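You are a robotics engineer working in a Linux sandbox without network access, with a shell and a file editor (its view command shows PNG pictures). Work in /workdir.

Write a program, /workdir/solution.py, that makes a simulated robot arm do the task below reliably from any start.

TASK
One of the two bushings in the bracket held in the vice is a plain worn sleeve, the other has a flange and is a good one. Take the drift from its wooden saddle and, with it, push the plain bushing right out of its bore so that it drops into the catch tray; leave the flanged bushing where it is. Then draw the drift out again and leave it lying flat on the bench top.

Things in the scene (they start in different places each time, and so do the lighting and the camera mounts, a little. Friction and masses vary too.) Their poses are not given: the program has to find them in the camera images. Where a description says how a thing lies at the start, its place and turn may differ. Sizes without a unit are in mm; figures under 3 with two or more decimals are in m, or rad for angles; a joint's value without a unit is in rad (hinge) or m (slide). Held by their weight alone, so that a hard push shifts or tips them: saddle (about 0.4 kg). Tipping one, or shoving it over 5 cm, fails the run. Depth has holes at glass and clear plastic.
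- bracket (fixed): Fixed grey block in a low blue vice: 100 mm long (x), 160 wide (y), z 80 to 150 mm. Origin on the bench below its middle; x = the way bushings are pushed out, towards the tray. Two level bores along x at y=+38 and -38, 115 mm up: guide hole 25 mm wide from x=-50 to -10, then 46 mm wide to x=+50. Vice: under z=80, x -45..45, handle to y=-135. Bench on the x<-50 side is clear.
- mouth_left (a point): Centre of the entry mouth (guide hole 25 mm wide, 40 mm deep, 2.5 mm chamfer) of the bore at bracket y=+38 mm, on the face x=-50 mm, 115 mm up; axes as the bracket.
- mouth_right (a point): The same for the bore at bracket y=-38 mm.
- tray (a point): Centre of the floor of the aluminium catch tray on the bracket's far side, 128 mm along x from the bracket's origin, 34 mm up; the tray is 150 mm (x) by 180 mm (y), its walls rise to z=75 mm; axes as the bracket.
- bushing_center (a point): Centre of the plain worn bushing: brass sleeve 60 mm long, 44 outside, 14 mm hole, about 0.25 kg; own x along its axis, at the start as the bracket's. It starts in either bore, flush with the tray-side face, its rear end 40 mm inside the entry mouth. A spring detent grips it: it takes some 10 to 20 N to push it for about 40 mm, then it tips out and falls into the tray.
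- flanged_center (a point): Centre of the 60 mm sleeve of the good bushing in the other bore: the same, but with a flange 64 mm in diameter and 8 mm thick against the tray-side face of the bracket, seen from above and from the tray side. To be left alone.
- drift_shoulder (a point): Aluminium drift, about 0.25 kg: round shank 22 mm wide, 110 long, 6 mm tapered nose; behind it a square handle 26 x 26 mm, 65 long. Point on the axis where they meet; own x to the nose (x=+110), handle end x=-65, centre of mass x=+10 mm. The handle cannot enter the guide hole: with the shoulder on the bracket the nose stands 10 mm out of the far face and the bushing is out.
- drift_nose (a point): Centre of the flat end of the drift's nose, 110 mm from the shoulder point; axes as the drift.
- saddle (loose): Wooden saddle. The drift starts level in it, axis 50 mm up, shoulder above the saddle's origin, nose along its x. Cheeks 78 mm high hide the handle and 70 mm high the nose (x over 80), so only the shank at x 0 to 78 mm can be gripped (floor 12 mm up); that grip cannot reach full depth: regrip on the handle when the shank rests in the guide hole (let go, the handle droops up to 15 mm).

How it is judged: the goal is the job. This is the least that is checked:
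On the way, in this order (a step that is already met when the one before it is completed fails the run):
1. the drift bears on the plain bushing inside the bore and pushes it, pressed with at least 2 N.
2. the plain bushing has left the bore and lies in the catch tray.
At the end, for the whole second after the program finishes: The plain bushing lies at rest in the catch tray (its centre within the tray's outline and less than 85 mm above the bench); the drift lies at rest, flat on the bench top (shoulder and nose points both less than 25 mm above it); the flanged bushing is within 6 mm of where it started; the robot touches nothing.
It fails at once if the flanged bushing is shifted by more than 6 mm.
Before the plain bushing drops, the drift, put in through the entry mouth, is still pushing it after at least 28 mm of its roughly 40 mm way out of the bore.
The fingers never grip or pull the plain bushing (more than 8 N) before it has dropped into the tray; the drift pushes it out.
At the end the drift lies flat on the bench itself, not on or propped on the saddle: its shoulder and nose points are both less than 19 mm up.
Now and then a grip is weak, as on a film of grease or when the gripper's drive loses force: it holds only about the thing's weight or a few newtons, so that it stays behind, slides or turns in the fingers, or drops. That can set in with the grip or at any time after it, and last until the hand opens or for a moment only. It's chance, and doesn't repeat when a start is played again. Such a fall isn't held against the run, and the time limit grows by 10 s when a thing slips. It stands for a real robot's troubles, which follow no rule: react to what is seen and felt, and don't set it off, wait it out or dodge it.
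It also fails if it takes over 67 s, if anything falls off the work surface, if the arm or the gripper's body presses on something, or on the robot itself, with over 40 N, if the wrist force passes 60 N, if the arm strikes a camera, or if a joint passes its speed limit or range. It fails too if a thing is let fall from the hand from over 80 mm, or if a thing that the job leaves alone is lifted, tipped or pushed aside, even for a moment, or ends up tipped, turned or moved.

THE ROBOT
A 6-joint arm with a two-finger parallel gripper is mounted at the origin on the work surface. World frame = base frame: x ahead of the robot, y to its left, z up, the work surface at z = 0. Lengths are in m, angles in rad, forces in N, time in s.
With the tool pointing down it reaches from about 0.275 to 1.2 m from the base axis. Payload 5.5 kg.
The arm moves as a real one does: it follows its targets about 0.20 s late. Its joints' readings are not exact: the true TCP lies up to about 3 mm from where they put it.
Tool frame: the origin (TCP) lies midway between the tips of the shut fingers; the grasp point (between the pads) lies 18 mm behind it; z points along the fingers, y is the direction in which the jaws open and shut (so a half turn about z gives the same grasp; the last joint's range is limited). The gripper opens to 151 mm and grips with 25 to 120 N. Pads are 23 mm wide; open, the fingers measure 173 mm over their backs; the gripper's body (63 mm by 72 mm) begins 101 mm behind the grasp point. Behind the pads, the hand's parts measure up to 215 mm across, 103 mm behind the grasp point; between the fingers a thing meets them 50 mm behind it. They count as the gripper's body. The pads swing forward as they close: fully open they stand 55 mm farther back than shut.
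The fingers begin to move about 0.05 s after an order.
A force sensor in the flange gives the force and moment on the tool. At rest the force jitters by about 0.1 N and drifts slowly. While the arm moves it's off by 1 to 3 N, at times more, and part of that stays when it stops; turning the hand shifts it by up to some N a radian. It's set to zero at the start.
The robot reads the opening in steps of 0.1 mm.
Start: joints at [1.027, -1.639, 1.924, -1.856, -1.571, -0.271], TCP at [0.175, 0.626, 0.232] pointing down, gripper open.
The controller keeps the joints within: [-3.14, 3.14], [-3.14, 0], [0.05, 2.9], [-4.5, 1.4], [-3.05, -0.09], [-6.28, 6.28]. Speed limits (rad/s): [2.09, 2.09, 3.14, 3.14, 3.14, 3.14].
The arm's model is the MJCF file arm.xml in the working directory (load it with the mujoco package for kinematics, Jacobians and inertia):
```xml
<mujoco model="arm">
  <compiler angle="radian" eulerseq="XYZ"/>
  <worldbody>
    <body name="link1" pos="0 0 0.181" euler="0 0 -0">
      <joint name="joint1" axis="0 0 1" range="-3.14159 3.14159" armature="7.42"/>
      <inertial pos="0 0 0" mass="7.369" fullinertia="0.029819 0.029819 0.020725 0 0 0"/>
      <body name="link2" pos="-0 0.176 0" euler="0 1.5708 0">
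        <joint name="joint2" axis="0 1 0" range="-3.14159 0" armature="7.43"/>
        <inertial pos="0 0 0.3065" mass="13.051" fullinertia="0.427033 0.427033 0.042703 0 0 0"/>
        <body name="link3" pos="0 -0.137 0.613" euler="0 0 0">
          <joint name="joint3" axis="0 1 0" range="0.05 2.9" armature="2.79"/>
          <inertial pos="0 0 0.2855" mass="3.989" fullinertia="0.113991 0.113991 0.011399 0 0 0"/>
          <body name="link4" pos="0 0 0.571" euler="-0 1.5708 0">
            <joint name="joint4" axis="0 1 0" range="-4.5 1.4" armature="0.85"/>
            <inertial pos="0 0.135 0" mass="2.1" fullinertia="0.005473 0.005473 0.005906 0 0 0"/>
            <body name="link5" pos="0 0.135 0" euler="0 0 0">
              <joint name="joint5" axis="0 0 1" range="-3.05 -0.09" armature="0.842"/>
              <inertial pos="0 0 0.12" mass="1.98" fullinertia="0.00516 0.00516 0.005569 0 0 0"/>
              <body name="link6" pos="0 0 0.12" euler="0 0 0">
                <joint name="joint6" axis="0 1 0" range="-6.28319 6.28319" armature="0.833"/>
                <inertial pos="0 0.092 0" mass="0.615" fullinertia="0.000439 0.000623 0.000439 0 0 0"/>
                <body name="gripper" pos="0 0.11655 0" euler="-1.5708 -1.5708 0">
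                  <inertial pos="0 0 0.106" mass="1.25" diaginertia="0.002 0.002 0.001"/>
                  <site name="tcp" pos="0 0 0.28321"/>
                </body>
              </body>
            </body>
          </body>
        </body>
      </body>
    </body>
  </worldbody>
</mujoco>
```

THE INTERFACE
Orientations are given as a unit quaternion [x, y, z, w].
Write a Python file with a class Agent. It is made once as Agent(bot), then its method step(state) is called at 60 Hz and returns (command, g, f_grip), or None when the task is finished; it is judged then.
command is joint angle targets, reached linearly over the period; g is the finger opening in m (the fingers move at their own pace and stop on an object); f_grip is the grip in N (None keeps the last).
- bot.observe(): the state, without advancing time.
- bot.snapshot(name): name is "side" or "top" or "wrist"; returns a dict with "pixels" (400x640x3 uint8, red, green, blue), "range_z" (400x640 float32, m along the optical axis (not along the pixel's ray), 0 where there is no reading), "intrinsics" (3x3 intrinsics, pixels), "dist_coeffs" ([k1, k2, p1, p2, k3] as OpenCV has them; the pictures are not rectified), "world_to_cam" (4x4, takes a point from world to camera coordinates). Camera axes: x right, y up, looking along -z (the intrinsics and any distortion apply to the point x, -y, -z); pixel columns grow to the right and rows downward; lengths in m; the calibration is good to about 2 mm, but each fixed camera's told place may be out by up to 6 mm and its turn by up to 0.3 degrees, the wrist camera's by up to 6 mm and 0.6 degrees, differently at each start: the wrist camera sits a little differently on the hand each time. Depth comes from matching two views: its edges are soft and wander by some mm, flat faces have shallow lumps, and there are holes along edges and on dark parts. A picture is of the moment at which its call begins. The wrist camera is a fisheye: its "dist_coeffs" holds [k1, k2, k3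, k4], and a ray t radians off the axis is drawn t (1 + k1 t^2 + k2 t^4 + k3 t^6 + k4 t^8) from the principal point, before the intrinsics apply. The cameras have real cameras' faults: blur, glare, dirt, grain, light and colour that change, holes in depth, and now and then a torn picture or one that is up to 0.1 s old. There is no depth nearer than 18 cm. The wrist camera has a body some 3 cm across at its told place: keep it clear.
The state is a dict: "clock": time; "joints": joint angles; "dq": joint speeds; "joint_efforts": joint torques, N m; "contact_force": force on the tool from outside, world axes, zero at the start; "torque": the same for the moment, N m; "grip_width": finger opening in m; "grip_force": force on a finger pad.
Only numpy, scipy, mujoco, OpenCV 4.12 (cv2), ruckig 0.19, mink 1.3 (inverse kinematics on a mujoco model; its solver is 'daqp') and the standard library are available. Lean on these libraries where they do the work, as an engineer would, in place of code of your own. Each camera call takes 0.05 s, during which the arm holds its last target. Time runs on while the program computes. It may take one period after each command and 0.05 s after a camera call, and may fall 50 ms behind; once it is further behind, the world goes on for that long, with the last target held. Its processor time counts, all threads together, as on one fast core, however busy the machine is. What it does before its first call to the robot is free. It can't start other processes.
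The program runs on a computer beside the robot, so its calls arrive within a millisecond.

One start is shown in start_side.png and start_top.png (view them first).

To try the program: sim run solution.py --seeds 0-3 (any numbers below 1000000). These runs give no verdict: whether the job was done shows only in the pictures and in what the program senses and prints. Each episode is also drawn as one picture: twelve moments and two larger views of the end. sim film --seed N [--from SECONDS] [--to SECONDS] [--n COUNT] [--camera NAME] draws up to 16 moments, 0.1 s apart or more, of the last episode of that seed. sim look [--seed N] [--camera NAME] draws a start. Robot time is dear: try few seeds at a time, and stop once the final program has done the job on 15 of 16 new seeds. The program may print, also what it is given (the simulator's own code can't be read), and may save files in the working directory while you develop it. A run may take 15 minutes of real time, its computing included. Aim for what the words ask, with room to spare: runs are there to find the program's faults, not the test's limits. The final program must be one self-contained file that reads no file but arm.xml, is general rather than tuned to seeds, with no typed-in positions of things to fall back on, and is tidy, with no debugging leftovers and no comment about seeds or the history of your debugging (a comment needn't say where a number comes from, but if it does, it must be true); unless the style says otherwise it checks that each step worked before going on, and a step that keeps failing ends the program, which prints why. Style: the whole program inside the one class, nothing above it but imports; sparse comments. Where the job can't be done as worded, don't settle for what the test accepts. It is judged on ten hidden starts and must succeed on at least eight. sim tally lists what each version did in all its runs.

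View /workdir/start_side.png

View /workdir/start_top.png

```bash
cd /workdir; ls -la; cat arm.xml; sim --help; sim run --help; nproc; python -V
```

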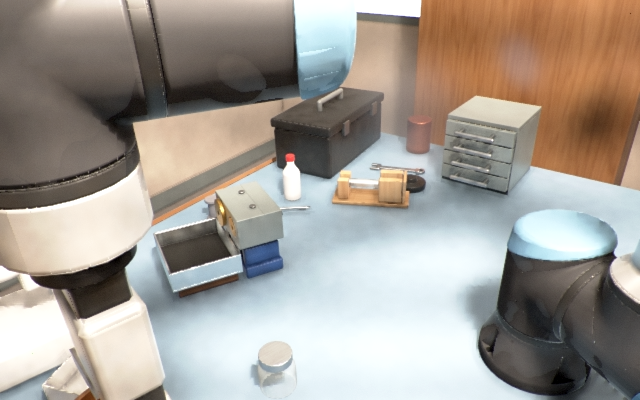

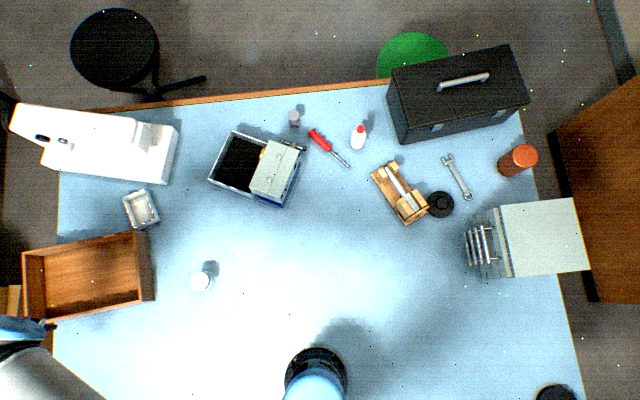

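```text
total 792
drwxr-xr-x  3 agent agent   4096 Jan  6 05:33 .
drwxr-xr-x 23 root  root    4096 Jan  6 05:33 ..
-rw-r--r--  1 agent agent   1917 Jan  1  1970 arm.xml
drwxr-xr-x  2 agent agent   4096 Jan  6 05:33 pics
-rw-r--r--  1 agent agent 334964 Jan  1  1970 start_side.png
-rw-r--r--  1 agent agent 456593 Jan  1  1970 start_top.png
<mujoco model="arm">
  <compiler angle="radian" eulerseq="XYZ"/>
  <worldbody>
    <body name="link1" pos="0 0 0.181" euler="0 0 -0">
      <joint name="joint1" axis="0 0 1" range="-3.14159 3.14159" armature="7.42"/>
      <inertial pos="0 0 0" mass="7.369" fullinertia="0.029819 0.029819 0.020725 0 0 0"/>
      <body name="link2" pos="-0 0.176 0" euler="0 1.5708 0">
        <joint name="joint2" axis="0 1 0" range="-3.14159 0" armature="7.43"/>
        <inertial pos="0 0 0.3065" mass="13.051" fullinertia="0.427033 0.427033 0.042703 0 0 0"/>
        <body name="link3" pos="0 -0.137 0.613" euler="0 0 0">
          <joint name="joint3" axis="0 1 0" range="0.05 2.9" armature="2.79"/>
          <inertial pos="0 0 0.2855" mass="3.989" fullinertia="0.113991 0.113991 0.011399 0 0 0"/>
          <body name="link4" pos="0 0 0.571" euler="-0 1.5708 0">
            <joint name="joint4" axis="0 1 0" range="-4.5 1.4" armature="0.85"/>
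            <inertial pos="0 0.135 0" mass="2.1" fullinertia="0.005473 0.005473 0.005906 0 0 0"/>
            <body name="link5" pos="0 0.135 0" euler="0 0 0">
              <joint name="joint5" axis="0 0 1" range="-3.05 -0.09" armature="0.842"/>
              <inertial pos="0 0 0.12" mass="1.98" fullinertia="0.00516 0.00516 0.005569 0 0 0"/>
              <body name="link6" pos="0 0 0.12" euler="0 0 0">
                <joint name="joint6" axis="0 1 0" range="-6.28319 6.28319" armature="0.833"/>
                <inertial pos="0 0.092 0" mass="0.615" fullinertia="0.000439 0.000623 0.000439 0 0 0"/>
                <body name="gripper" pos="0 0.11655 0" euler="-1.5708 -1.5708 0">
                  <inertial pos="0 0 0.106" mass="1.25" diaginertia="0.002 0.002 0.001"/>
                  <site name="tcp" pos="0 0 0.28321"/>
                </body>
              </body>
            </body>
          </body>
        </body>
      </body>
    </body>
  </worldbody>
</mujoco>usage: sim [-h] {run,look,film,tally} ...

positional arguments:
  {run,look,film,tally}

options:
  -h, --help            show this help message and exit
usage: sim run [-h] [--seeds SEEDS] [--film] program

positional arguments:
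  program

options:
  -h, --help     show this help message and exit
  --seeds SEEDS
  --film
4
Python 3.13.15
```

```bash
cd /workdir; sim look --help; sim film --help; for s in 1 2 3 4 5 6; do sim look --seed $s --camera top; done; sim look --seed 1 --camera wrist; ls pics; sim tally
```

```text
usage: sim look [-h] [--seed SEED] [--camera CAMERA]

options:
  -h, --help       show this help message and exit
  --seed SEED
  --camera CAMERA
usage: sim film [-h] [--seed SEED] [--from START] [--to STOP] [--n N]
                [--camera CAMERA]

options:
  -h, --help       show this help message and exit
  --seed SEED
  --from START
  --to STOP
  --n N
  --camera CAMERA
picture: /workdir/pics/look_1.png
picture: /workdir/pics/look_2.png
picture: /workdir/pics/look_3.png
picture: /workdir/pics/look_4.png
picture: /workdir/pics/look_5.png
picture: /workdir/pics/look_6.png
picture: /workdir/pics/look_7.png
look_1.png
look_2.png
look_3.png
look_4.png
look_5.png
look_6.png
look_7.png
no runs yet
```

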